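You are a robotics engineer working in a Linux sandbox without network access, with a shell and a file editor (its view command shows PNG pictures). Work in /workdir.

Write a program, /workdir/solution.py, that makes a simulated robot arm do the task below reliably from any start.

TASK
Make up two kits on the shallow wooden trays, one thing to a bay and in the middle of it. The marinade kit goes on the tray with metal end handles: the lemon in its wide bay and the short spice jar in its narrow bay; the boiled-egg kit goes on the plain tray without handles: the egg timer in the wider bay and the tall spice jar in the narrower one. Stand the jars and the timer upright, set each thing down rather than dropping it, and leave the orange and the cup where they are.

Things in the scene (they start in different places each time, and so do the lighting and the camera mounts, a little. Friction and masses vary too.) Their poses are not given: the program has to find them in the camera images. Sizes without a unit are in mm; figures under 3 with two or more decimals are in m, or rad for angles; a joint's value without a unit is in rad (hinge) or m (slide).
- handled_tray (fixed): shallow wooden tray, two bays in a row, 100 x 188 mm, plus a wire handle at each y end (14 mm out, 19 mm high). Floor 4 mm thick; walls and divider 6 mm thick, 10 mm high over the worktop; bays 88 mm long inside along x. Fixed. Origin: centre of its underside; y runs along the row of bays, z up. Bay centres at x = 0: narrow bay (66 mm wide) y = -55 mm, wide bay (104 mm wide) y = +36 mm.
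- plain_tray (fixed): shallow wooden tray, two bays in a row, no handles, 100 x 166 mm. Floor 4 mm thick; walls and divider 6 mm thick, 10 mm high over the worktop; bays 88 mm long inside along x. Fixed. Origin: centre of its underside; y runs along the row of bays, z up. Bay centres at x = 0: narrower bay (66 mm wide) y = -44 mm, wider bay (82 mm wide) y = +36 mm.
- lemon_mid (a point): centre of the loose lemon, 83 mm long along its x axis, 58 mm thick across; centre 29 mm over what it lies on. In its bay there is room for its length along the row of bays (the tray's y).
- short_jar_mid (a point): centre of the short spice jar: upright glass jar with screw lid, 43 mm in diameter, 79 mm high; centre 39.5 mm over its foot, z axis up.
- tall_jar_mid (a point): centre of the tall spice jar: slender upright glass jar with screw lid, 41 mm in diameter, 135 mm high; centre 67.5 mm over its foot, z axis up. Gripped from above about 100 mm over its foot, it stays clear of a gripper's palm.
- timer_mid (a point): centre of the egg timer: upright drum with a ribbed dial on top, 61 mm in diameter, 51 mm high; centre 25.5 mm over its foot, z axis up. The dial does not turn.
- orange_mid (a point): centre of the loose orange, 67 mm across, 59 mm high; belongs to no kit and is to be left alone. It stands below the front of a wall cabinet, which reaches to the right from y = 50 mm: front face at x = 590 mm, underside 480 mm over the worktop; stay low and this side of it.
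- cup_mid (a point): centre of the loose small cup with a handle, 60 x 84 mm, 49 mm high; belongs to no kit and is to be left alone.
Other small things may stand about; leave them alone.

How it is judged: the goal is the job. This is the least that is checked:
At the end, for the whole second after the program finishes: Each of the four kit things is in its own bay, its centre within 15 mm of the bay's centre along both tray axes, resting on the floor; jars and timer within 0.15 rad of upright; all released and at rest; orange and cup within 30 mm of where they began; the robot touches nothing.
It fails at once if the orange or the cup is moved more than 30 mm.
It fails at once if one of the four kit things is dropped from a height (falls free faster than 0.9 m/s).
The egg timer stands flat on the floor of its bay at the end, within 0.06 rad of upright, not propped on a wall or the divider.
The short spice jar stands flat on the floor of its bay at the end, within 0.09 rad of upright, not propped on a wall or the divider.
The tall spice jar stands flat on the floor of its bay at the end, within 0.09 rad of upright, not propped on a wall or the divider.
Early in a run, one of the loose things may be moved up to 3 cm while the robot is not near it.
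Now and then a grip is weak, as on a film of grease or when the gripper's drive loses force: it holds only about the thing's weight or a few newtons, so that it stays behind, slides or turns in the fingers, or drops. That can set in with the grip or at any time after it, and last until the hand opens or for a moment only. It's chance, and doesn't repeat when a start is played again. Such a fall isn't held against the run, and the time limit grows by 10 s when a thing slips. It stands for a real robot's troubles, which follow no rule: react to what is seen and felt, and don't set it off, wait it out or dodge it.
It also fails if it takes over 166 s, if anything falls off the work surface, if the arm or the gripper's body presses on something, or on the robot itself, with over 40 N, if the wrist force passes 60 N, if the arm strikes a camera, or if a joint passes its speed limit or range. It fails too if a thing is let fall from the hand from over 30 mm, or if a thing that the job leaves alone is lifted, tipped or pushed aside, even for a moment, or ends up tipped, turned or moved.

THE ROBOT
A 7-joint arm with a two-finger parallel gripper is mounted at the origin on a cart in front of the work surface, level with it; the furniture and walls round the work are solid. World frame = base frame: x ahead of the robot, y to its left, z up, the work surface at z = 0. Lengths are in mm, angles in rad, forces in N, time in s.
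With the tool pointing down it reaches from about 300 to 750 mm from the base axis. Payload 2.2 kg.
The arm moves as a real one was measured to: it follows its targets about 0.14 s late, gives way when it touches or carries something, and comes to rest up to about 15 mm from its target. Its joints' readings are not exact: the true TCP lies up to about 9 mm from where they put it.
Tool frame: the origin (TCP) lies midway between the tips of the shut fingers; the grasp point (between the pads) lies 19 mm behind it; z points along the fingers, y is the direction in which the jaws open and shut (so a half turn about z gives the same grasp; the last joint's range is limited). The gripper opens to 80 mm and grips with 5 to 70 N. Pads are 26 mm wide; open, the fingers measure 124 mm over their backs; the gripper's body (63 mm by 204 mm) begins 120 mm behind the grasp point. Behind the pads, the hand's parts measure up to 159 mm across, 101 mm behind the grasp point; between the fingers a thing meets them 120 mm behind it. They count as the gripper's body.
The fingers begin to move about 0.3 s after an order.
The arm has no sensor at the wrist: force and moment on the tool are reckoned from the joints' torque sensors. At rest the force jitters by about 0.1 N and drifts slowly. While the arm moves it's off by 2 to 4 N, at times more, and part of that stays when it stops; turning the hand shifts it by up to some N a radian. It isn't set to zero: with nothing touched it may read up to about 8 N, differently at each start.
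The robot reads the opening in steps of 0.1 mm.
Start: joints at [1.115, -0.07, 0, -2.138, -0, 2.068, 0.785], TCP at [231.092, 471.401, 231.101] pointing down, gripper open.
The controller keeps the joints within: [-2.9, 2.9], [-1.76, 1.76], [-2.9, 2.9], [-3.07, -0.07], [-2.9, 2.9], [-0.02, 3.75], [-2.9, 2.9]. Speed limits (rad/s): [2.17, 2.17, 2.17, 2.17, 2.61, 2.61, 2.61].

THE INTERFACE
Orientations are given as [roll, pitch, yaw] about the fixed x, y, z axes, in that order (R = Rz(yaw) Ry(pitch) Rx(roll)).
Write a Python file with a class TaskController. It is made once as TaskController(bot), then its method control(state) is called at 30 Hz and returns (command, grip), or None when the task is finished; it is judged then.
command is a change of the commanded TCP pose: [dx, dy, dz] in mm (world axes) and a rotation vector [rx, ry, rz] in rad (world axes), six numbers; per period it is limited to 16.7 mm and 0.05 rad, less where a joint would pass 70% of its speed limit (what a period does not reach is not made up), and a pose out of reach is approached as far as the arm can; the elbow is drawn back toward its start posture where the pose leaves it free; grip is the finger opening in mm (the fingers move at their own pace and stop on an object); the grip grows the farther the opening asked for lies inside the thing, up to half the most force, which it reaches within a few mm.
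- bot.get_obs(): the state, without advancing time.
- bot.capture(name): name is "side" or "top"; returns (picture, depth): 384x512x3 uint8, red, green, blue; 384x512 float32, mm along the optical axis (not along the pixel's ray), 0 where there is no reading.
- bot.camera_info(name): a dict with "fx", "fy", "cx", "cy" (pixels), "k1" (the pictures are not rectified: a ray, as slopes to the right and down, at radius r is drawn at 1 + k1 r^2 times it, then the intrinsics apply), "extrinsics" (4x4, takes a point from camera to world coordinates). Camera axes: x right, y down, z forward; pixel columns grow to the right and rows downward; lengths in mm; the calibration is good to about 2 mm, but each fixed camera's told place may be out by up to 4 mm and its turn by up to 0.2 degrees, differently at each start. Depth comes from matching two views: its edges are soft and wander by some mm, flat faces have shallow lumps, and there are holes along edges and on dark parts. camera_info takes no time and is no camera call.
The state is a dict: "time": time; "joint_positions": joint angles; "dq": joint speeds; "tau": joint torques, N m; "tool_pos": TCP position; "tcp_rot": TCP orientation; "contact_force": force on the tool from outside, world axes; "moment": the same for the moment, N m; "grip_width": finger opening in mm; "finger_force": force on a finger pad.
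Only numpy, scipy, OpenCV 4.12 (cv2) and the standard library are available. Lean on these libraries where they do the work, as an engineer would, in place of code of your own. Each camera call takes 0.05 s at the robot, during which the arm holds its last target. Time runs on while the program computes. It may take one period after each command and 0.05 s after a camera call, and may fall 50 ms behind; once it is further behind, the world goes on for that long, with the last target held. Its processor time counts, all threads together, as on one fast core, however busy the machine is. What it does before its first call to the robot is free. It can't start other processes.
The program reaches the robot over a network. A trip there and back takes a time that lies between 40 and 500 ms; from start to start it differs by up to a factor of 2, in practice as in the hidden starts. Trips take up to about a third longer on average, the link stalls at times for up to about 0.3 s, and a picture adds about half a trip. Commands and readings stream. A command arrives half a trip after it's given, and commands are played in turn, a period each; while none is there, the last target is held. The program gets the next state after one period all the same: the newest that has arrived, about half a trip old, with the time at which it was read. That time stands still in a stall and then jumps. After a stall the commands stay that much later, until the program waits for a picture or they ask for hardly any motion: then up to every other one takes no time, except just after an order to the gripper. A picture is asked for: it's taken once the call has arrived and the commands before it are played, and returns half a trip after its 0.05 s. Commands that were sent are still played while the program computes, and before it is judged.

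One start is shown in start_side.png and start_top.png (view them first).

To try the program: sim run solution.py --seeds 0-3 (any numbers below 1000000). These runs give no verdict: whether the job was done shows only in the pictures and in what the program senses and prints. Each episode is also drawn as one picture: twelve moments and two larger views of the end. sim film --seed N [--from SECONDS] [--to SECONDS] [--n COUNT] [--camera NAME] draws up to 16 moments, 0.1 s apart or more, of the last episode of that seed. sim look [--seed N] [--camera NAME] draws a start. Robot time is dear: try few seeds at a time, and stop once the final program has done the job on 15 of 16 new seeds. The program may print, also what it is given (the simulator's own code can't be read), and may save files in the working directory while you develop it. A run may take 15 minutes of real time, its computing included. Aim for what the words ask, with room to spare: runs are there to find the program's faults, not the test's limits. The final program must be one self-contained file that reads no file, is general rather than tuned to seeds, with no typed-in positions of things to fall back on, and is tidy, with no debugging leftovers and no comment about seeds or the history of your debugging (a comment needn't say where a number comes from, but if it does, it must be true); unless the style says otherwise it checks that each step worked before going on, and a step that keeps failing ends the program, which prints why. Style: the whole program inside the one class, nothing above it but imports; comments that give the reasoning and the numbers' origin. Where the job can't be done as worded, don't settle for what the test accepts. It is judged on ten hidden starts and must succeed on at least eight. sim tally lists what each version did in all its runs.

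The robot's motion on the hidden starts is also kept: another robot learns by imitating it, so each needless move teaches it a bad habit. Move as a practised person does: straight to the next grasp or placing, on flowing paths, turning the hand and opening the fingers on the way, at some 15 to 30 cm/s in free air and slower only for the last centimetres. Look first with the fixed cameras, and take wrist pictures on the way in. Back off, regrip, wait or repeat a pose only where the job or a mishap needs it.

View /workdir/start_side.png

View /workdir/start_top.png

```bash
cd /workdir; ls -la; sim --help; sim run --help; sim look --help; sim film --help; nproc; python3 -c "import matplotlib; print(1)"; python3 --version
```

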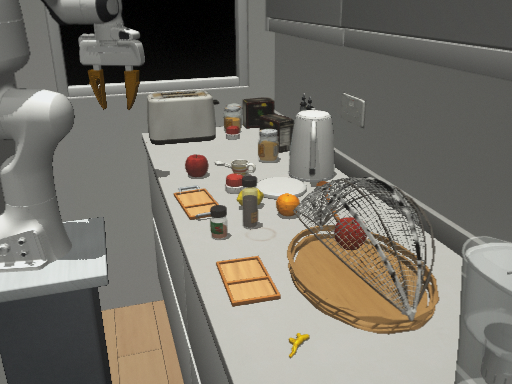

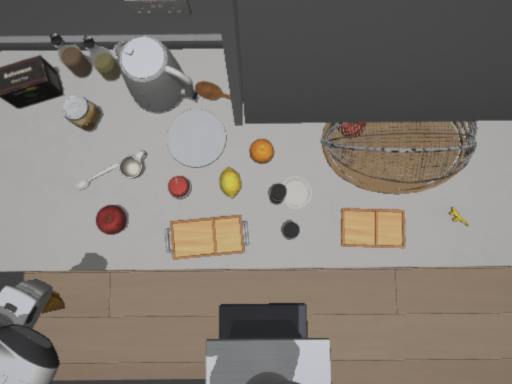

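```text
total 488
drwxr-xr-x  3 agent agent   4096 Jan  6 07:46 .
drwxr-xr-x 23 root  root    4096 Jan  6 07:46 ..
drwxr-xr-x  2 agent agent   4096 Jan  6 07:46 pics
-rw-r--r--  1 agent agent 290540 Jan  1  1970 start_side.png
-rw-r--r--  1 agent agent 195993 Jan  1  1970 start_top.png
usage: sim [-h] {run,look,film,tally} ...

positional arguments:
  {run,look,film,tally}

options:
  -h, --help            show this help message and exit
usage: sim run [-h] [--seeds SEEDS] [--film] program

positional arguments:
  program

options:
  -h, --help     show this help message and exit
  --seeds SEEDS
  --film
usage: sim look [-h] [--seed SEED] [--camera CAMERA]

options:
  -h, --help       show this help message and exit
  --seed SEED
  --camera CAMERA
usage: sim film [-h] [--seed SEED] [--from START] [--to STOP] [--n N]
                [--camera CAMERA]

options:
  -h, --help       show this help message and exit
  --seed SEED
  --from START
  --to STOP
  --n N
  --camera CAMERA
4
Python 3.13.15
Traceback (most recent call last):
  File "<string>", line 1, in <module>
    import matplotlib; print(1)
    ^^^^^^^^^^^^^^^^^
ModuleNotFoundError: No module named 'matplotlib'
```

```bash
cd /workdir; ls pics; python3 -c "
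import cv2
for n in ['side','top']:
    im=cv2.imread(f'start_{n}.png'); print(im.shape); cv2.imwrite(f'pics/big_{n}.png',cv2.resize(im,None,fx=3,fy=3,interpolation=cv2.INTER_CUBIC))
"; for s in 1 2 3; do sim look --seed $s; done; sim tally
```

View /workdir/pics/big_side.png

View /workdir/pics/big_top.png

```text
(384, 512, 3)
(384, 512, 3)
picture: /workdir/pics/look_1.png
picture: /workdir/pics/look_2.png
picture: /workdir/pics/look_3.png
no runs yet
```

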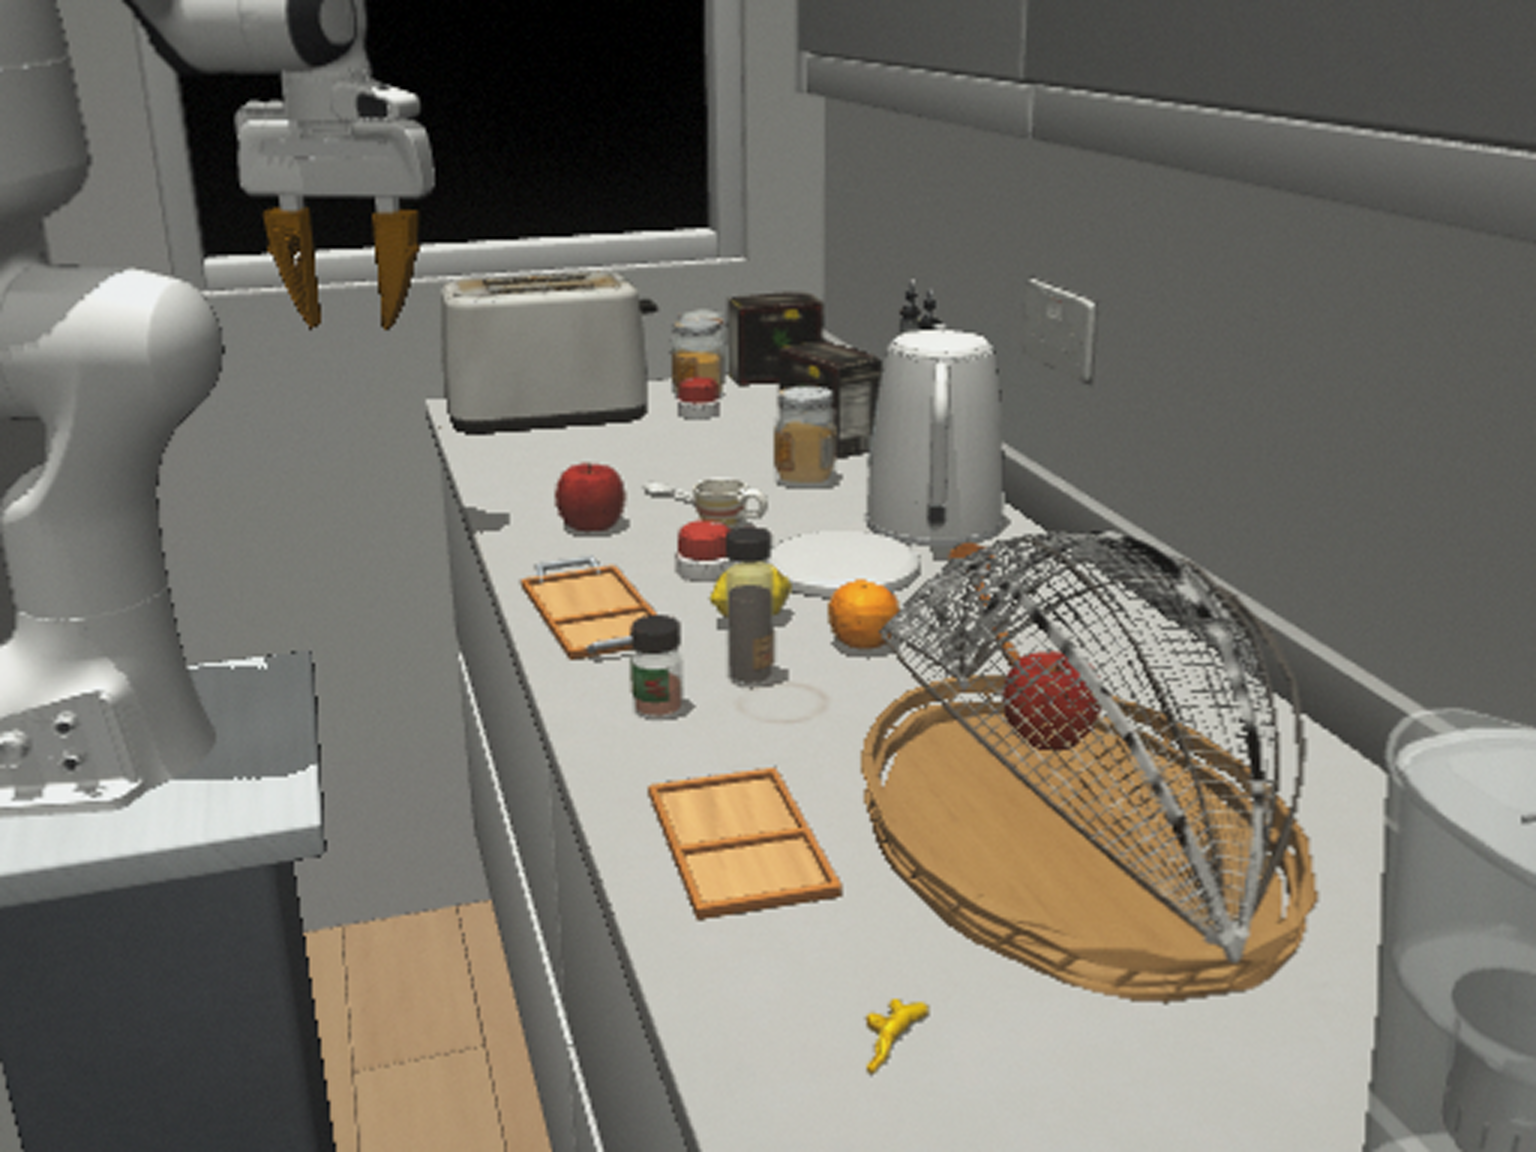

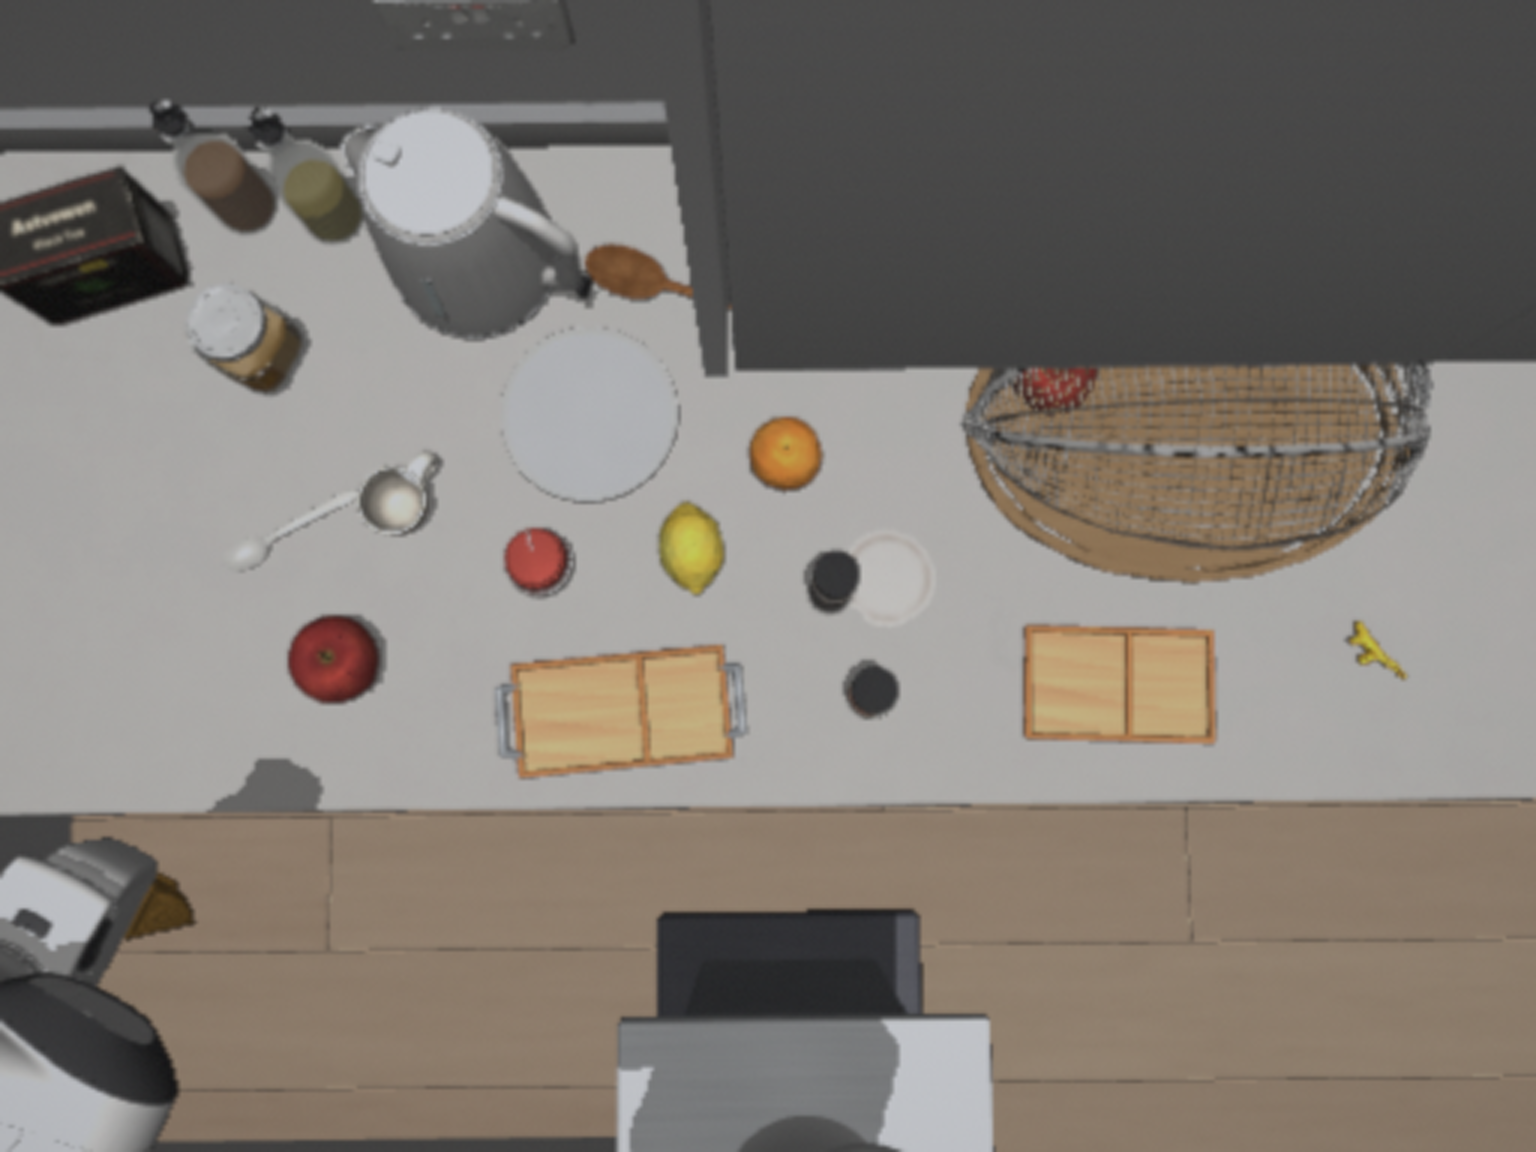

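View /workdir/pics/look_1.png

View /workdir/pics/look_2.png

View /workdir/pics/look_3.png

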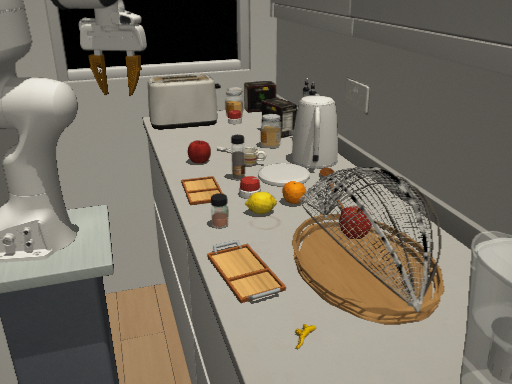

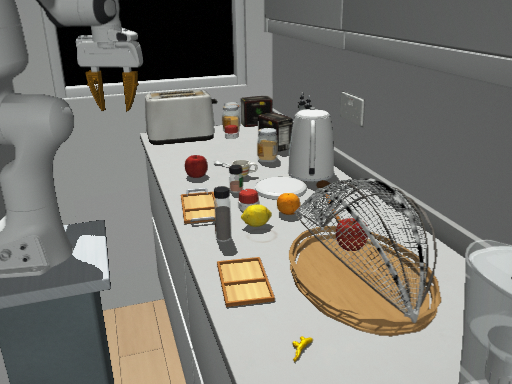

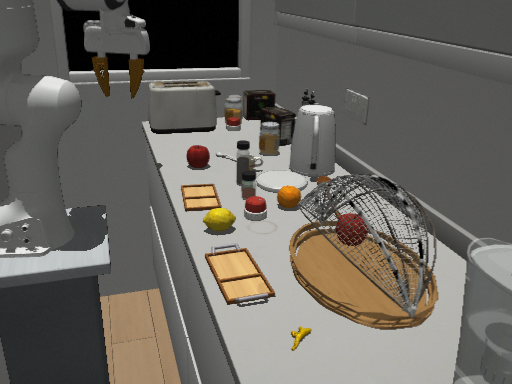

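```bash
cd /workdir; mkdir -p data; cat > probe.py <<'E'
import numpy as np, pickle, os, time
class TaskController:
    def __init__(s, bot):
        s.bot=bot; s.n=0
    def control(s, st):
        b=s.bot
        d={'state':st}
        for n in ('top','side'):
            t0=b.get_obs()['time']
            d[n]=b.capture(n); d[n+'_info']=b.camera_info(n)
            print(n,t0,b.get_obs()['time'])
        d['top2']=b.capture('top')
        k=len(os.listdir('/workdir/data'))
        pickle.dump(d,open(f'/workdir/data/p{k}.pkl','wb'))
        print(k,st); print(d['top_info'],d['side_info'])
        return None
E
time sim run probe.py --seeds 0-5; ls data pics
```

```text
seed 0: ran (2.46 s)
  peaks (forces smoothed over 0.04 s; joint_speed as a share of its limit): {'wrist_N': 0.03, 'joint_speed': 0.0}
  printed:
    top 0.0 0.2667
    side 0.2667 0.675
    3 {'time': 0.0, 'joint_positions': array([ 1.11499504e+00, -6.92390337e-02, -6.86519908e-04, -2.13745489e+00,
           -1.81749799e-07,  2.06789966e+00,  7.85009314e-01]), 'dq': array([-0.00262339, -0.00105238, -0.00228701, -0.00033747,  0.00127308,
            0.00421327,  0.00028575]), 'tau': array([  0.66176705, -28.62073422,   0.66902894,  22.77649252,
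             0.78087936,   2.10879322,  -0.09338475]), 'tool_pos': array([231.4901705 , 471.40086905, 230.89587132]), 'tcp_rot': array([-3.14154532e+00,  3.16207003e-04,  1.11430096e+00]), 'contact_force': array([ 1.58864783,  0.99788654, -1.54033831]), 'moment': array([ 0.11926798, -0.33011264, -0.09097224]), 'finger_force': 0.0, 'grip_width': 80.497}
    {'fx': 518.728817736079, 'fy': 518.728817736079, 'cx': 252.25933370312438, 'cy': 186.2701833274725, 'k1': 0.0020048237344573766, 'extrinsics': array([[ 4.05509317e-03, -9.89937934e-01,  1.41444137e-01,
             3.55229973e+02],
           [-9.99989329e-01, -4.32732714e-03, -1.61714294e-03,
             4.06674212e+01],
           [ 2.21294619e-03, -1.41436070e-01, -9.89944918e-01,
             1.37107779e+03],
           [ 0.00000000e+00,  0.00000000e+00,  0.00000000e+00,
             1.00000000e+00]])} {'fx': 494.8183750774244, 'fy': 494.8183750774244, 'cx': 251.3342475062067, 'cy': 188.56098038368214, 'k1': -0.010670086535208073, 'extrinsics': array([[ 9.50553151e-01, -1.34956966e-01,  2.79705781e-01,
             1.58955499e+02],
           [-3.09905301e-01, -3.53660739e-01,  8.82543362e-01,
            -1.14349425e+03],
           [-2.01844213e-02, -9.25586678e-01, -3.77997209e-01,
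             5.67882613e+02],
           [ 0.00000000e+00,  0.00000000e+00,  0.00000000e+00,
             1.00000000e+00]])}
seed 1: ran (2.31 s)
  peaks (forces smoothed over 0.04 s; joint_speed as a share of its limit): {'wrist_N': 0.03, 'joint_speed': 0.0}
  printed:
    top 0.0 0.2333
    side 0.2333 0.5583
    2 {'time': 0.0, 'joint_positions': array([ 1.11500097e+00, -6.92336073e-02, -6.94777334e-04, -2.13746078e+00,
            1.49087321e-06,  2.06791532e+00,  7.84997610e-01]), 'dq': array([-2.24309940e-03, -8.65677966e-05,  2.67466854e-03,  1.91233658e-03,
            1.59952514e-03,  2.23924627e-03,  1.03082056e-03]), 'tau': array([  0.53271827, -27.95117991,   0.56577743,  23.51419395,
             0.57901226,   2.79823485,  -0.11638107]), 'tool_pos': array([231.4916742 , 471.402185  , 230.89165901]), 'tcp_rot': array([-3.14154328e+00,  3.11865493e-04,  1.11430955e+00]), 'contact_force': array([-0.41927989, -2.4168539 , -0.43673879]), 'moment': array([-0.0872666 ,  0.02791132, -0.10781318]), 'finger_force': 0.0, 'grip_width': 80.497}
    {'fx': 518.728817736079, 'fy': 518.728817736079, 'cx': 252.25933370312438, 'cy': 186.2701833274725, 'k1': 0.0020048237344573766, 'extrinsics': array([[-1.92653076e-02, -9.92960766e-01,  1.16866440e-01,
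             3.57479756e+02],
           [-9.99798173e-01,  1.84668528e-02, -7.91124509e-03,
             2.92218580e+01],
           [ 5.69740065e-03, -1.16995266e-01, -9.93116130e-01,
             1.36818203e+03],
           [ 0.00000000e+00,  0.00000000e+00,  0.00000000e+00,
             1.00000000e+00]])} {'fx': 494.8183750774244, 'fy': 494.8183750774244, 'cx': 251.3342475062067, 'cy': 188.56098038368214, 'k1': -0.010670086535208073, 'extrinsics': array([[ 9.55217213e-01, -1.29065018e-01,  2.66274851e-01,
             1.76482007e+02],
           [-2.95756154e-01, -3.87838572e-01,  8.72988854e-01,
            -1.13829475e+03],
           [-9.40066461e-03, -9.12646406e-01, -4.08641854e-01,
             5.90844826e+02],
           [ 0.00000000e+00,  0.00000000e+00,  0.00000000e+00,
             1.00000000e+00]])}
seed 2: ran (2.25 s)
  peaks (forces smoothed over 0.04 s; joint_speed as a share of its limit): {'wrist_N': 0.03, 'joint_speed': 0.0}
  printed:
    top 0.0 0.2667
    side 0.2667 0.5583
    0 {'time': 0.0, 'joint_positions': array([ 1.11500894e+00, -6.92334047e-02, -6.90969156e-04, -2.13745544e+00,
           -4.95108383e-06,  2.06792007e+00,  7.85001556e-01]), 'dq': array([ 0.0015984 ,  0.00095105,  0.0014253 , -0.00223341,  0.00127849,
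            0.00091228,  0.00022692]), 'tau': array([-8.78758312e-02, -2.88130955e+01, -9.55506018e-02,  2.34108635e+01,
            4.55163279e-01,  2.52591658e+00, -2.84344857e-02]), 'tool_pos': array([231.48913618, 471.40757873, 230.8944526 ]), 'tcp_rot': array([-3.14154921e+00,  3.01976148e-04,  1.11432044e+00]), 'contact_force': array([-0.13715595,  0.28396227, -1.71189609]), 'moment': array([0.05797119, 0.11123762, 0.01073049]), 'finger_force': 0.0, 'grip_width': 80.497}
    {'fx': 518.728817736079, 'fy': 518.728817736079, 'cx': 252.25933370312438, 'cy': 186.2701833274725, 'k1': 0.0020048237344573766, 'extrinsics': array([[-2.88892719e-02, -9.90207720e-01,  1.36579943e-01,
             3.41998394e+02],
           [-9.99562621e-01,  2.94820340e-02,  2.31879851e-03,
             2.26537539e+01],
           [-6.32274670e-03, -1.36453217e-01, -9.90626338e-01,
             1.39481650e+03],
           [ 0.00000000e+00,  0.00000000e+00,  0.00000000e+00,
             1.00000000e+00]])} {'fx': 494.8183750774244, 'fy': 494.8183750774244, 'cx': 251.3342475062067, 'cy': 188.56098038368214, 'k1': -0.010670086535208073, 'extrinsics': array([[ 9.54564586e-01, -1.27009666e-01,  2.69583004e-01,
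             1.81007777e+02],
           [-2.97503385e-01, -3.53733386e-01,  8.86771914e-01,
            -1.14457950e+03],
           [-1.72680957e-02, -9.26682921e-01, -3.75447169e-01,
             5.85578163e+02],
           [ 0.00000000e+00,  0.00000000e+00,  0.00000000e+00,
             1.00000000e+00]])}
seed 3: ran (2.37 s)
  peaks (forces smoothed over 0.04 s; joint_speed as a share of its limit): {'wrist_N': 0.03, 'joint_speed': 0.0}
  printed:
    top 0.0 0.2417
    side 0.2417 0.5917
    1 {'time': 0.0, 'joint_positions': array([ 1.11500319e+00, -6.92344700e-02, -6.96883062e-04, -2.13745611e+00,
            9.45997421e-06,  2.06791220e+00,  7.85003423e-01]), 'dq': array([ 2.40902274e-04,  1.46431760e-03, -6.46432891e-04, -1.62789973e-03,
            1.85317004e-05, -1.31714313e-03, -1.12217525e-04]), 'tau': array([ 3.03134179e-01, -2.68138264e+01,  2.71518595e-01,  2.12728173e+01,
            6.21831988e-01,  1.94836835e+00, -4.90166960e-03]), 'tool_pos': array([231.49041793, 471.40401494, 230.8940076 ]), 'tcp_rot': array([-3.14153613e+00,  3.09454538e-04,  1.11430006e+00]), 'contact_force': array([0.91657483, 0.9668243 , 1.98121716]), 'moment': array([ 0.12378498, -0.11125146, -0.01030035]), 'finger_force': 0.0, 'grip_width': 80.497}
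    {'fx': 518.728817736079, 'fy': 518.728817736079, 'cx': 252.25933370312438, 'cy': 186.2701833274725, 'k1': 0.0020048237344573766, 'extrinsics': array([[-1.25016358e-02, -9.92168701e-01,  1.24277824e-01,
             3.57481424e+02],
           [-9.99907562e-01,  1.30689695e-02,  3.75080868e-03,
             2.21031234e+01],
           [-5.34561806e-03, -1.24219445e-01, -9.92240371e-01,
             1.39015532e+03],
           [ 0.00000000e+00,  0.00000000e+00,  0.00000000e+00,
             1.00000000e+00]])} {'fx': 494.8183750774244, 'fy': 494.8183750774244, 'cx': 251.3342475062067, 'cy': 188.56098038368214, 'k1': -0.010670086535208073, 'extrinsics': array([[ 9.55266033e-01, -9.15075863e-02,  2.81235076e-01,
             1.58614143e+02],
           [-2.94524716e-01, -3.80743331e-01,  8.76521367e-01,
            -1.14792927e+03],
           [ 2.68700251e-02, -9.20141770e-01, -3.90662417e-01,
             5.81925384e+02],
           [ 0.00000000e+00,  0.00000000e+00,  0.00000000e+00,
             1.00000000e+00]])}
seed 4: ran (2.21 s)
  peaks (forces smoothed over 0.04 s; joint_speed as a share of its limit): {'wrist_N': 0.03, 'joint_speed': 0.0}
  printed:
    top 0.0 0.2333
    side 0.2333 0.5
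    5 {'time': 0.0, 'joint_positions': array([ 1.11500236e+00, -6.92333580e-02, -6.92641159e-04, -2.13745136e+00,
            2.72600100e-06,  2.06791180e+00,  7.84990574e-01]), 'dq': array([-0.00077468, -0.00113019, -0.00132714,  0.00027587,  0.00101595,
           -0.00025573, -0.00011896]), 'tau': array([-1.05253872e+00, -2.82946129e+01, -1.06152402e+00,  2.38206799e+01,
           -2.82595778e-02,  3.12165306e+00, -2.53904290e-01]), 'tool_pos': array([231.49102745, 471.40568635, 230.89559458]), 'tcp_rot': array([-3.14154234e+00,  3.06221396e-04,  1.11431952e+00]), 'contact_force': array([-3.38178026, -1.16570211, -0.51546531]), 'moment': array([-0.13863316,  0.51187592, -0.19486162]), 'finger_force': 0.0, 'grip_width': 80.497}
    {'fx': 518.728817736079, 'fy': 518.728817736079, 'cx': 252.25933370312438, 'cy': 186.2701833274725, 'k1': 0.0020048237344573766, 'extrinsics': array([[-3.13897244e-02, -9.89186764e-01,  1.43262806e-01,
             3.59259688e+02],
           [-9.99496736e-01,  3.04087402e-02, -9.03237745e-03,
             2.77189573e+01],
           [ 4.57826675e-03, -1.43474231e-01, -9.89643463e-01,
             1.36565390e+03],
           [ 0.00000000e+00,  0.00000000e+00,  0.00000000e+00,
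             1.00000000e+00]])} {'fx': 494.8183750774244, 'fy': 494.8183750774244, 'cx': 251.3342475062067, 'cy': 188.56098038368214, 'k1': -0.010670086535208073, 'extrinsics': array([[ 9.52967564e-01, -9.89209604e-02,  2.86474196e-01,
             1.65591547e+02],
           [-3.02326768e-01, -3.76537190e-01,  8.75681603e-01,
            -1.13633575e+03],
           [ 2.12449234e-02, -9.21104982e-01, -3.88734183e-01,
             5.91351098e+02],
           [ 0.00000000e+00,  0.00000000e+00,  0.00000000e+00,
             1.00000000e+00]])}
seed 5: ran (2.6 s)
  peaks (forces smoothed over 0.04 s; joint_speed as a share of its limit): {'wrist_N': 0.03, 'joint_speed': 0.0}
  printed:
    top 0.0 0.4583
    side 0.4583 0.8167
    4 {'time': 0.0, 'joint_positions': array([ 1.11500364e+00, -6.92396364e-02, -6.94180759e-04, -2.13746514e+00,
            3.85079811e-06,  2.06790436e+00,  7.84988781e-01]), 'dq': array([-0.00129834, -0.0022806 ,  0.00065762, -0.00037801,  0.00116486,
           -0.00301478, -0.00162677]), 'tau': array([ -0.16916097, -28.3386343 ,  -0.17637009,  23.33007326,
             0.63241173,   2.80959788,   0.1625412 ]), 'tool_pos': array([231.48759304, 471.39900492, 230.89183507]), 'tcp_rot': array([-3.14154124e+00,  3.21160164e-04,  1.11432052e+00]), 'contact_force': array([-0.6267166 , -0.86259868, -0.47783984]), 'moment': array([-0.24775699,  0.0957141 ,  0.1580085 ]), 'finger_force': 0.0, 'grip_width': 80.497}
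    {'fx': 518.728817736079, 'fy': 518.728817736079, 'cx': 252.25933370312438, 'cy': 186.2701833274725, 'k1': 0.0020048237344573766, 'extrinsics': array([[-1.83843000e-02, -9.88742208e-01,  1.48495333e-01,
             3.33050483e+02],
           [-9.99830262e-01,  1.80006216e-02, -3.92743074e-03,
             2.82658575e+01],
           [ 1.21020823e-03, -1.48542331e-01, -9.88905310e-01,
             1.39507447e+03],
           [ 0.00000000e+00,  0.00000000e+00,  0.00000000e+00,
             1.00000000e+00]])} {'fx': 494.8183750774244, 'fy': 494.8183750774244, 'cx': 251.3342475062067, 'cy': 188.56098038368214, 'k1': -0.010670086535208073, 'extrinsics': array([[ 9.60280914e-01, -1.22900860e-01,  2.50511368e-01,
             1.88538156e+02],
           [-2.78375971e-01, -3.60286632e-01,  8.90337218e-01,
            -1.14829269e+03],
           [-1.91673123e-02, -9.24710182e-01, -3.80189022e-01,
             5.75615287e+02],
           [ 0.00000000e+00,  0.00000000e+00,  0.00000000e+00,
             1.00000000e+00]])}
6 run
data:
p0.pkl
p1.pkl
p2.pkl
p3.pkl
p4.pkl
p5.pkl

pics:
big_side.png
big_top.png
look_1.png
look_2.png
look_3.png

real	0m55.926s
user	0m0.092s
sys	0m0.057s
```

```bash
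cd /workdir; cat > viz.py <<'E'
import numpy as np, cv2, pickle
def rays(info):
    u,v=np.meshgrid(np.arange(512.),np.arange(384.))
    x=(u-info['cx'])/info['fx']; y=(v-info['cy'])/info['fy']
    a,b=x.copy(),y.copy()
    for _ in range(4):
        f=1+info['k1']*(a*a+b*b); a,b=x/f,y/f
    return np.stack([a,b,np.ones_like(a)],-1)
def cloud(dep,info):
    E=info['extrinsics']; return (rays(info)*dep[...,None])@E[:3,:3].T+E[:3,3]
def hcol(P,dep,lo=-10,hi=150):
    c=cv2.applyColorMap(np.clip((P[...,2]-lo)/(hi-lo)*255,0,255).astype(np.uint8),cv2.COLORMAP_TURBO); c[dep==0]=0; return c
if __name__=='__main__':
    rows=[]
    for k in range(6):
        d=pickle.load(open(f'data/p{k}.pkl','rb'))
        im,dep=d['top']; P=cloud(dep,d['top_info'])
        rows.append(np.hstack([im[110:285,70:440,::-1],hcol(P,dep)[110:285,70:440]]))
        m=(abs(P[...,2])<12)&(dep>0)&(P[...,0]>330)&(P[...,0]<700)
        print(np.percentile(P[m][:,2],[5,25,50,75,95]))
    cv2.imwrite('pics/a.png',cv2.resize(np.vstack(rows[:3]),None,fx=2.5,fy=2.5,interpolation=cv2.INTER_NEAREST))
    cv2.imwrite('pics/b.png',cv2.resize(np.vstack(rows[3:]),None,fx=2.5,fy=2.5,interpolation=cv2.INTER_NEAREST))
    d=pickle.load(open(f'data/p3.pkl','rb'))
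    im,dep=d['side']; P=cloud(dep,d['side_info'])
    cv2.imwrite('pics/c.png',cv2.resize(np.hstack([im[:320,50:350,::-1],hcol(P,dep,-10,300)[:320,50:350]]),None,fx=3,fy=3,interpolation=cv2.INTER_NEAREST))
E
python3 viz.py
```

View /workdir/pics/a.png

View /workdir/pics/b.png

View /workdir/pics/c.png

```text
[-7.11855207 -3.82650865 -1.44740435  1.12522236  5.76233799]
[-2.6886211   0.64005205  3.03057558  5.57485007  9.33264401]
[-6.47625011 -3.10571181 -0.63598776  1.89919727  6.28018644]
[-4.82373224 -1.62626271  0.67591438  3.10581499  7.29827592]
[-8.39135925 -5.18013937 -2.81864865 -0.27205666  4.673639  ]
[-6.77880623 -3.53551789 -1.22869283  1.27848127  5.85951669]
```

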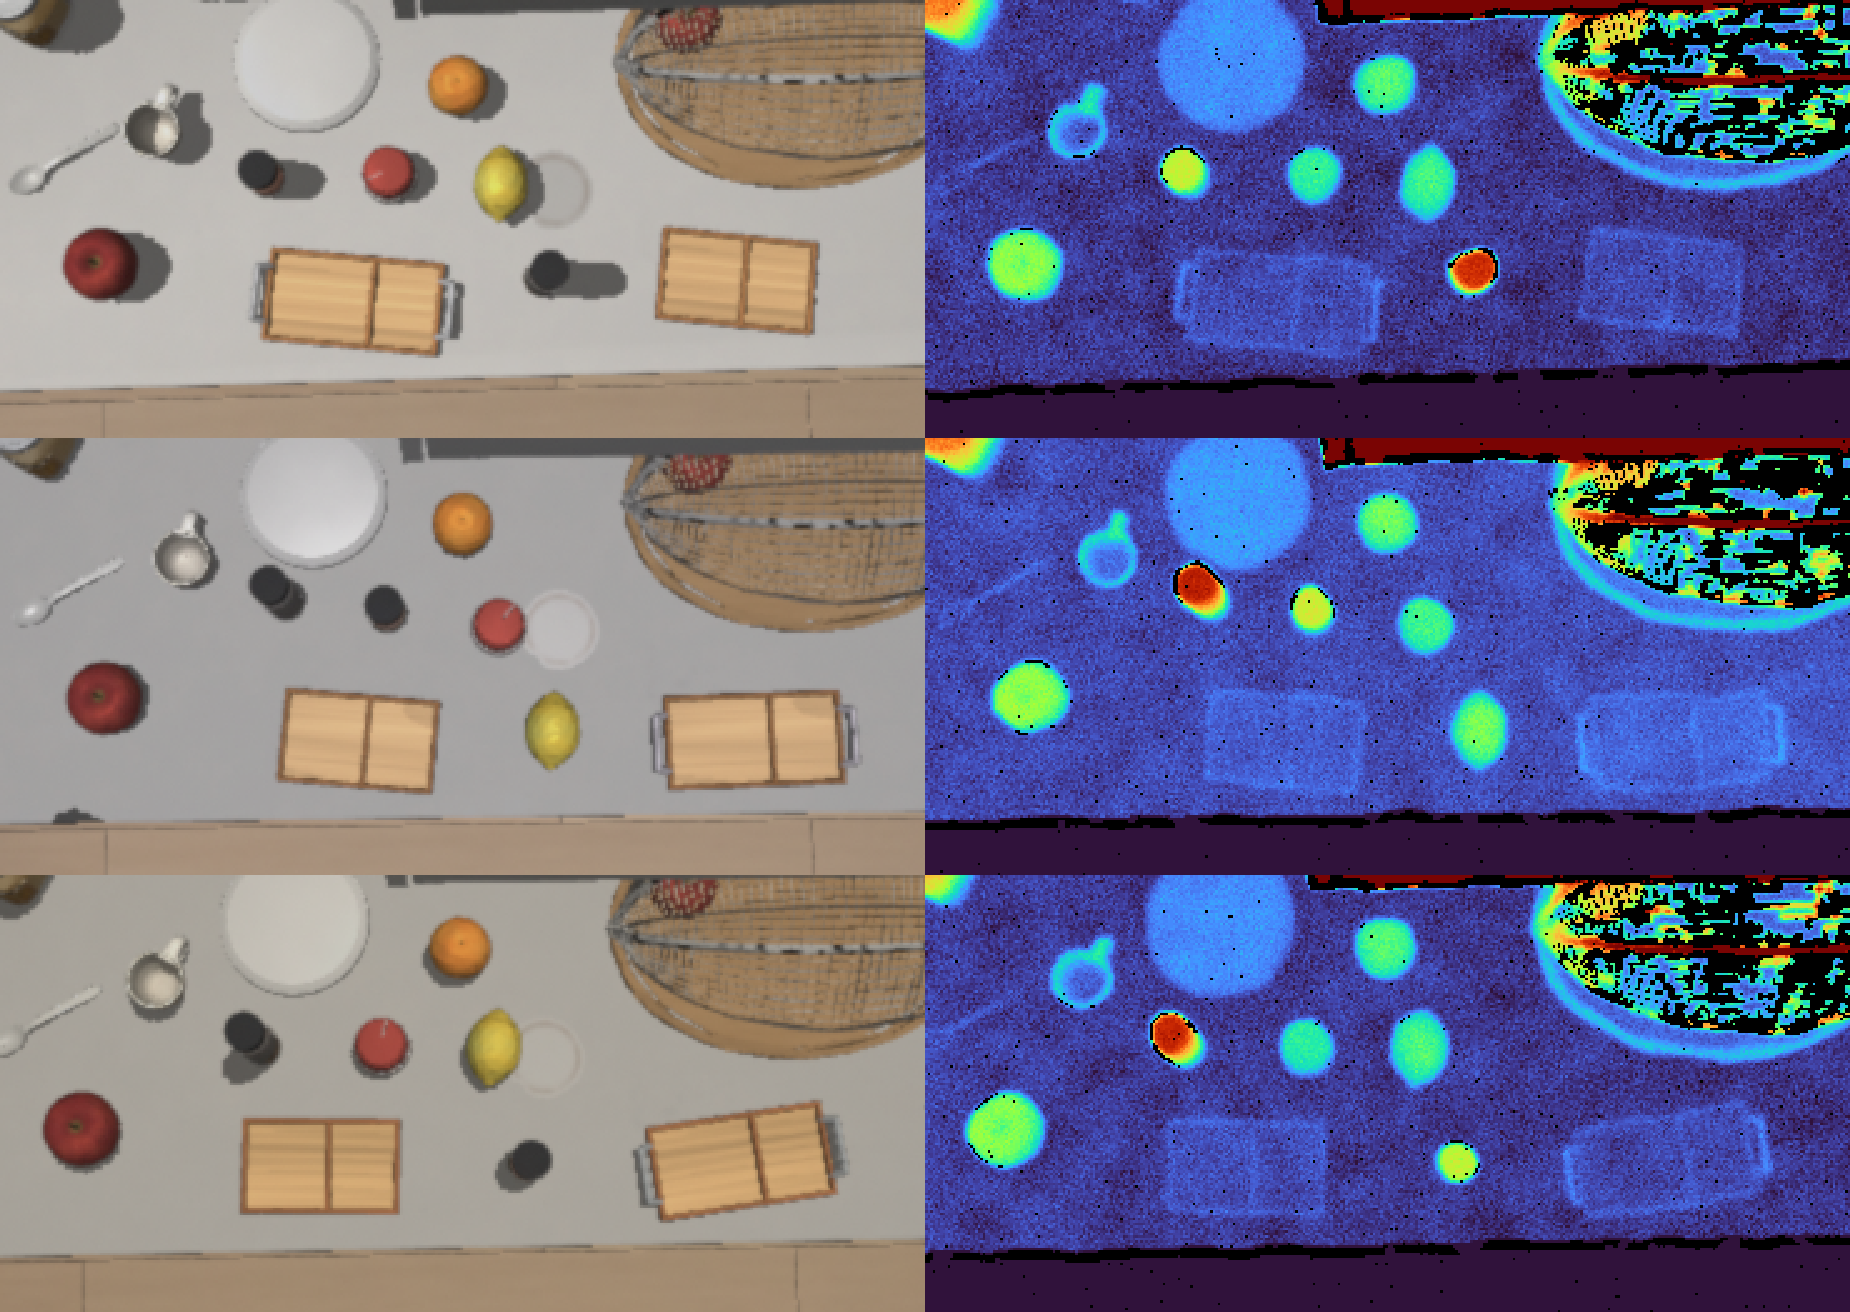

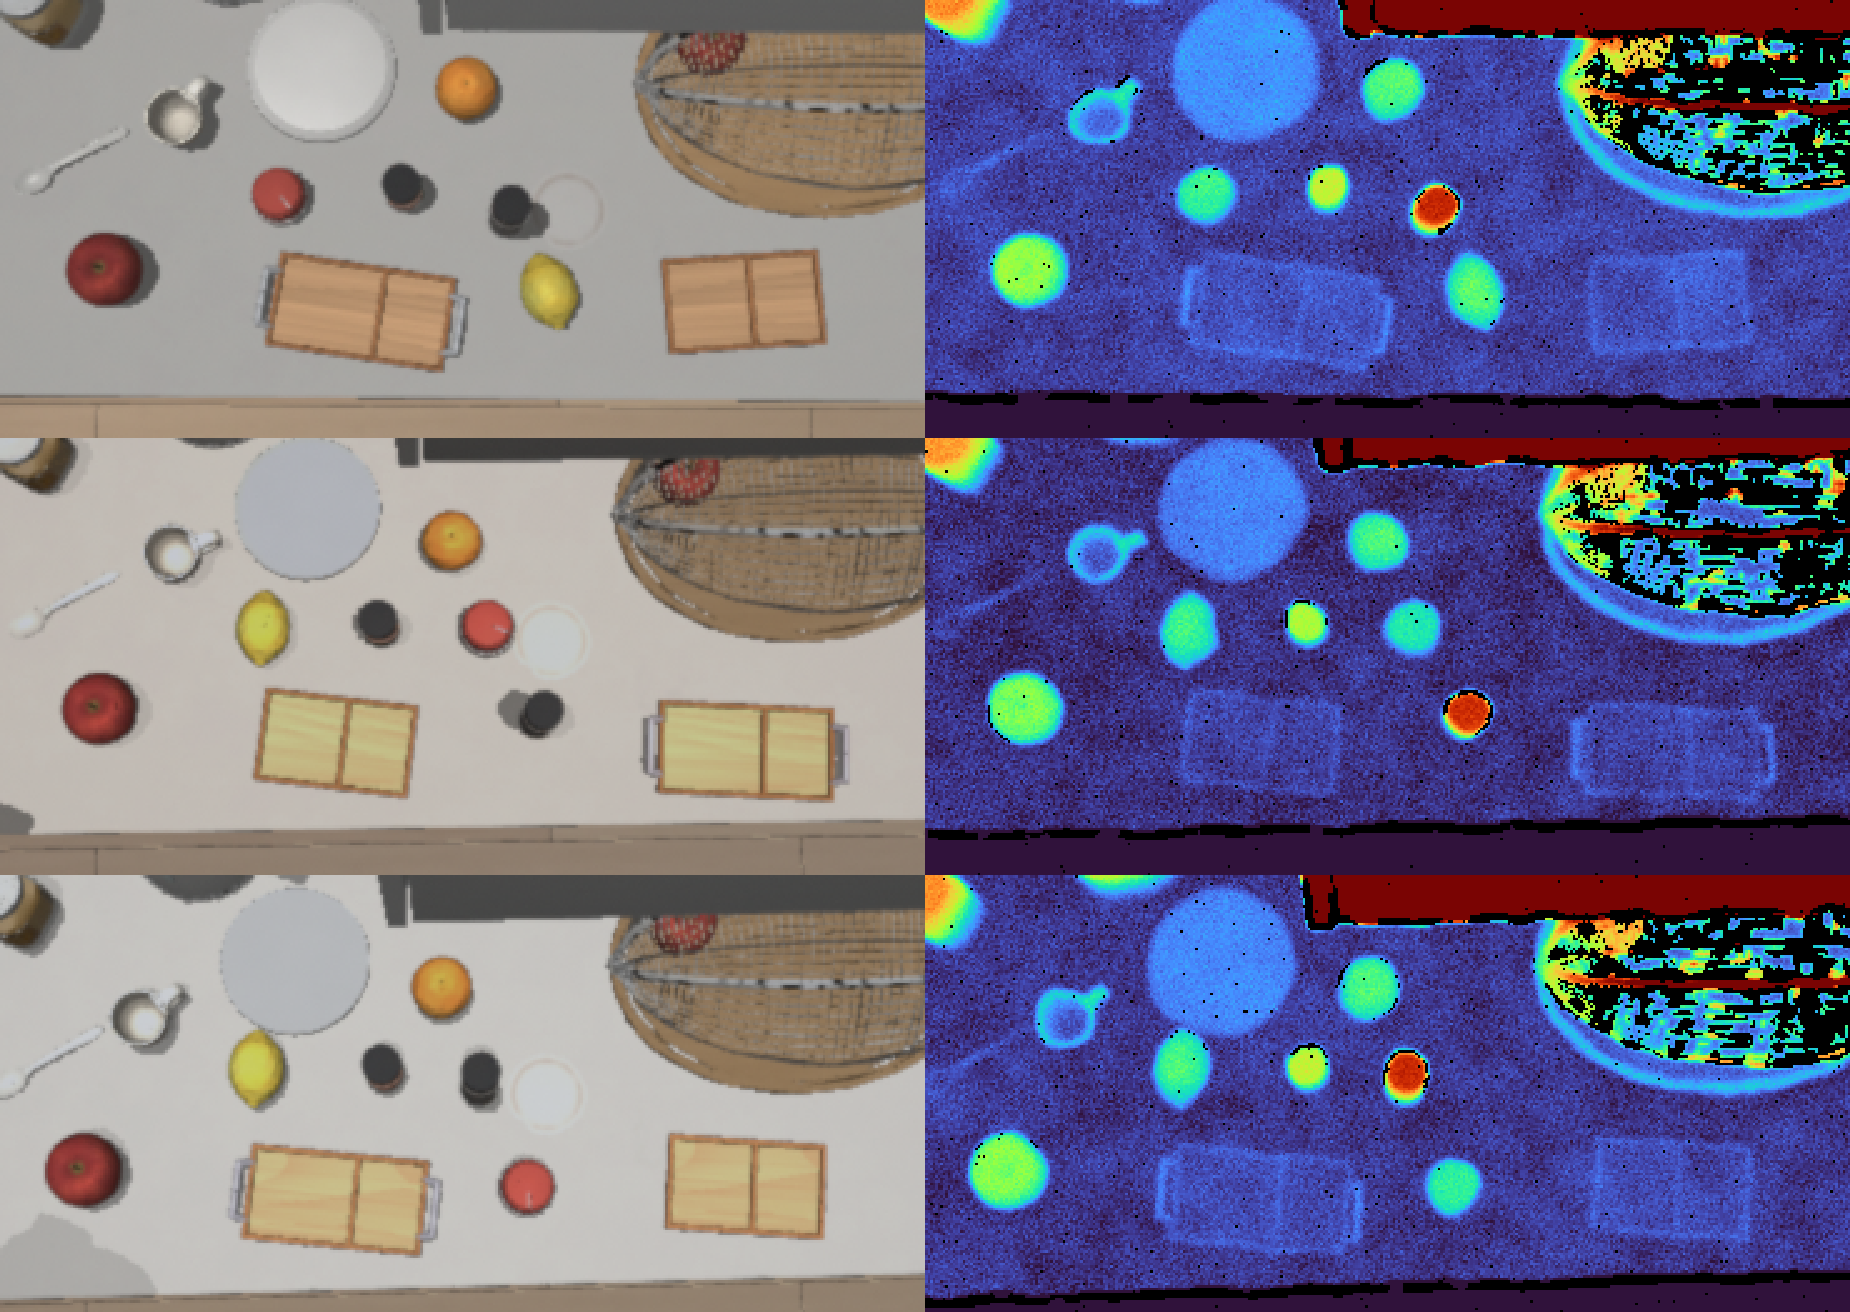

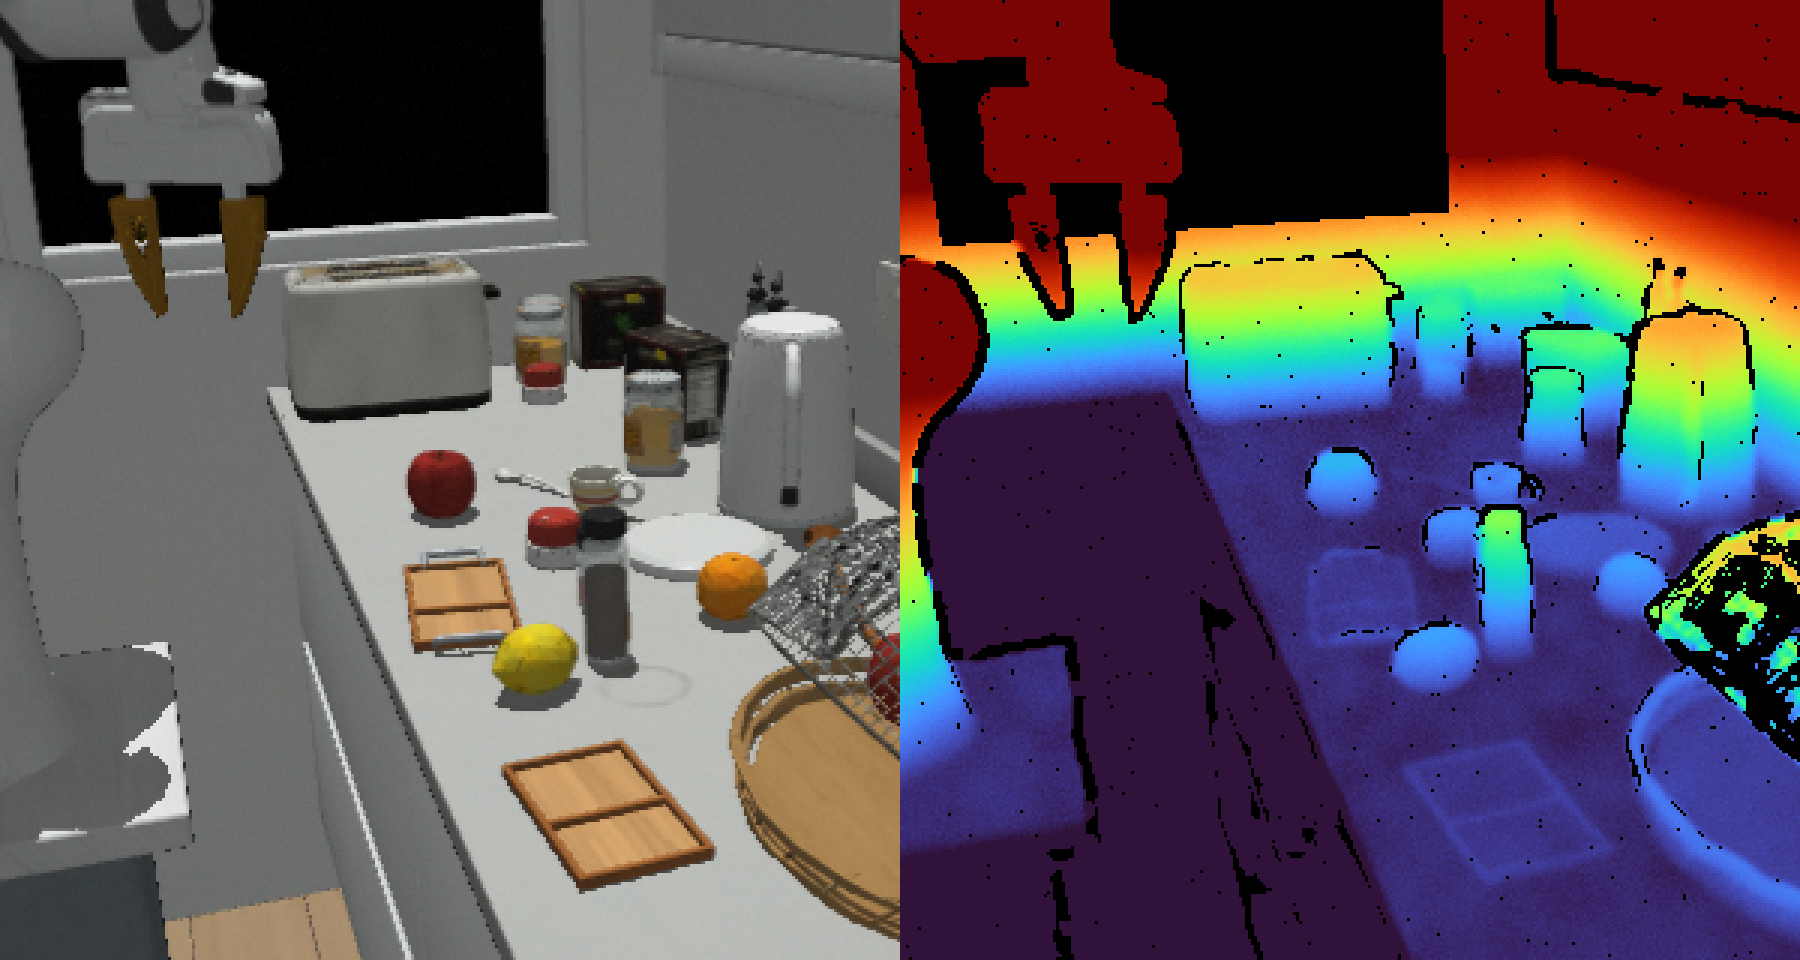

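```bash
cd /workdir; cat > probe2.py <<'E'
import numpy as np, pickle, os
from scipy.spatial.transform import Rotation as R
class TaskController:
    def __init__(s, bot):
        s.bot=bot; s.g=s.run(); s.log=[]; s.pics=[]; s.grip=80; s.c=np.array([231.092,471.401,231.101,1.115])
    def control(s, st):
        s.st=st
        try: t=next(s.g)
        except StopIteration:
            k=len([f for f in os.listdir('/workdir/data') if f[0]=='m'])
            pickle.dump(dict(log=s.log,pics=s.pics,info={n:s.bot.camera_info(n) for n in('top','side')}),open(f'/workdir/data/m{k}_{os.getpid()}.pkl','wb')); return None
        d=t-s.c; s.c=t.copy(); s.log.append((st,t.copy(),s.grip))
        return np.array([d[0],d[1],d[2],0,0,d[3]]),s.grip
    def move(s,p,v=250,hold=20):
        a=s.c.copy(); p=np.array(p,float); T=max(np.linalg.norm((p-a)[:3])/v*1.5,abs(p[3]-a[3])/1.0*1.5,0.4); n=int(T*30)
        for i in range(1,n+1):
            u=i/n; yield a+(p-a)*(3*u*u-2*u**3)
        for i in range(hold): yield s.c
    def snap(s):
        s.pics.append((len(s.log),s.bot.capture('top'),s.bot.capture('side'),s.bot.get_obs()))
    def run(s):
        s.snap(); h=np.pi/2
        for p in [(480,230,170,h),(480,100,170,h),(480,100,170,0),(480,-20,170,0),(480,-20,170,h),(380,-270,170,h),(380,-270,50,h)]:
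            yield from s.move(p); s.snap()
        s.grip=30
        for i in range(35): yield s.c
        s.snap()
        f0=s.st['contact_force'][2]
        while s.st['contact_force'][2]-f0<12 and s.c[2]>-30: yield s.c-[0,0,0.8,0]
        for i in range(15): yield s.c
        s.snap()
        yield from s.move((380,-270,170,h),hold=0); s.grip=80
        yield from s.move((370,150,170,h),hold=0)
        yield from s.move((370,150,50,h)); s.snap()
        for d in [(3,0,0,0),(3,0,0,0),(0,3,0,0),(0,3,0,0),(0,0,3,0),(0,0,3,0)]:
            yield from s.move(s.c+d,hold=6)
E
sim run probe2.py --seeds 0-1; ls data
```

```text
seed 0: ran (39.42 s)
  peaks (forces smoothed over 0.04 s; joint_speed as a share of its limit): {'wrist_N': 22.93, 'joint_speed': 0.38}
seed 1: ran (37.1 s, 0.06 s of it while the program computed)
  peaks (forces smoothed over 0.04 s; joint_speed as a share of its limit): {'wrist_N': 18.32, 'joint_speed': 0.38}
seed 0 drawn, picture: /workdir/pics/film_8_0.png
seed 1 drawn, picture: /workdir/pics/film_8_1.png
2 run
m0_1102.pkl
m1_1101.pkl
p0.pkl
p1.pkl
p2.pkl
p3.pkl
p4.pkl
p5.pkl
```

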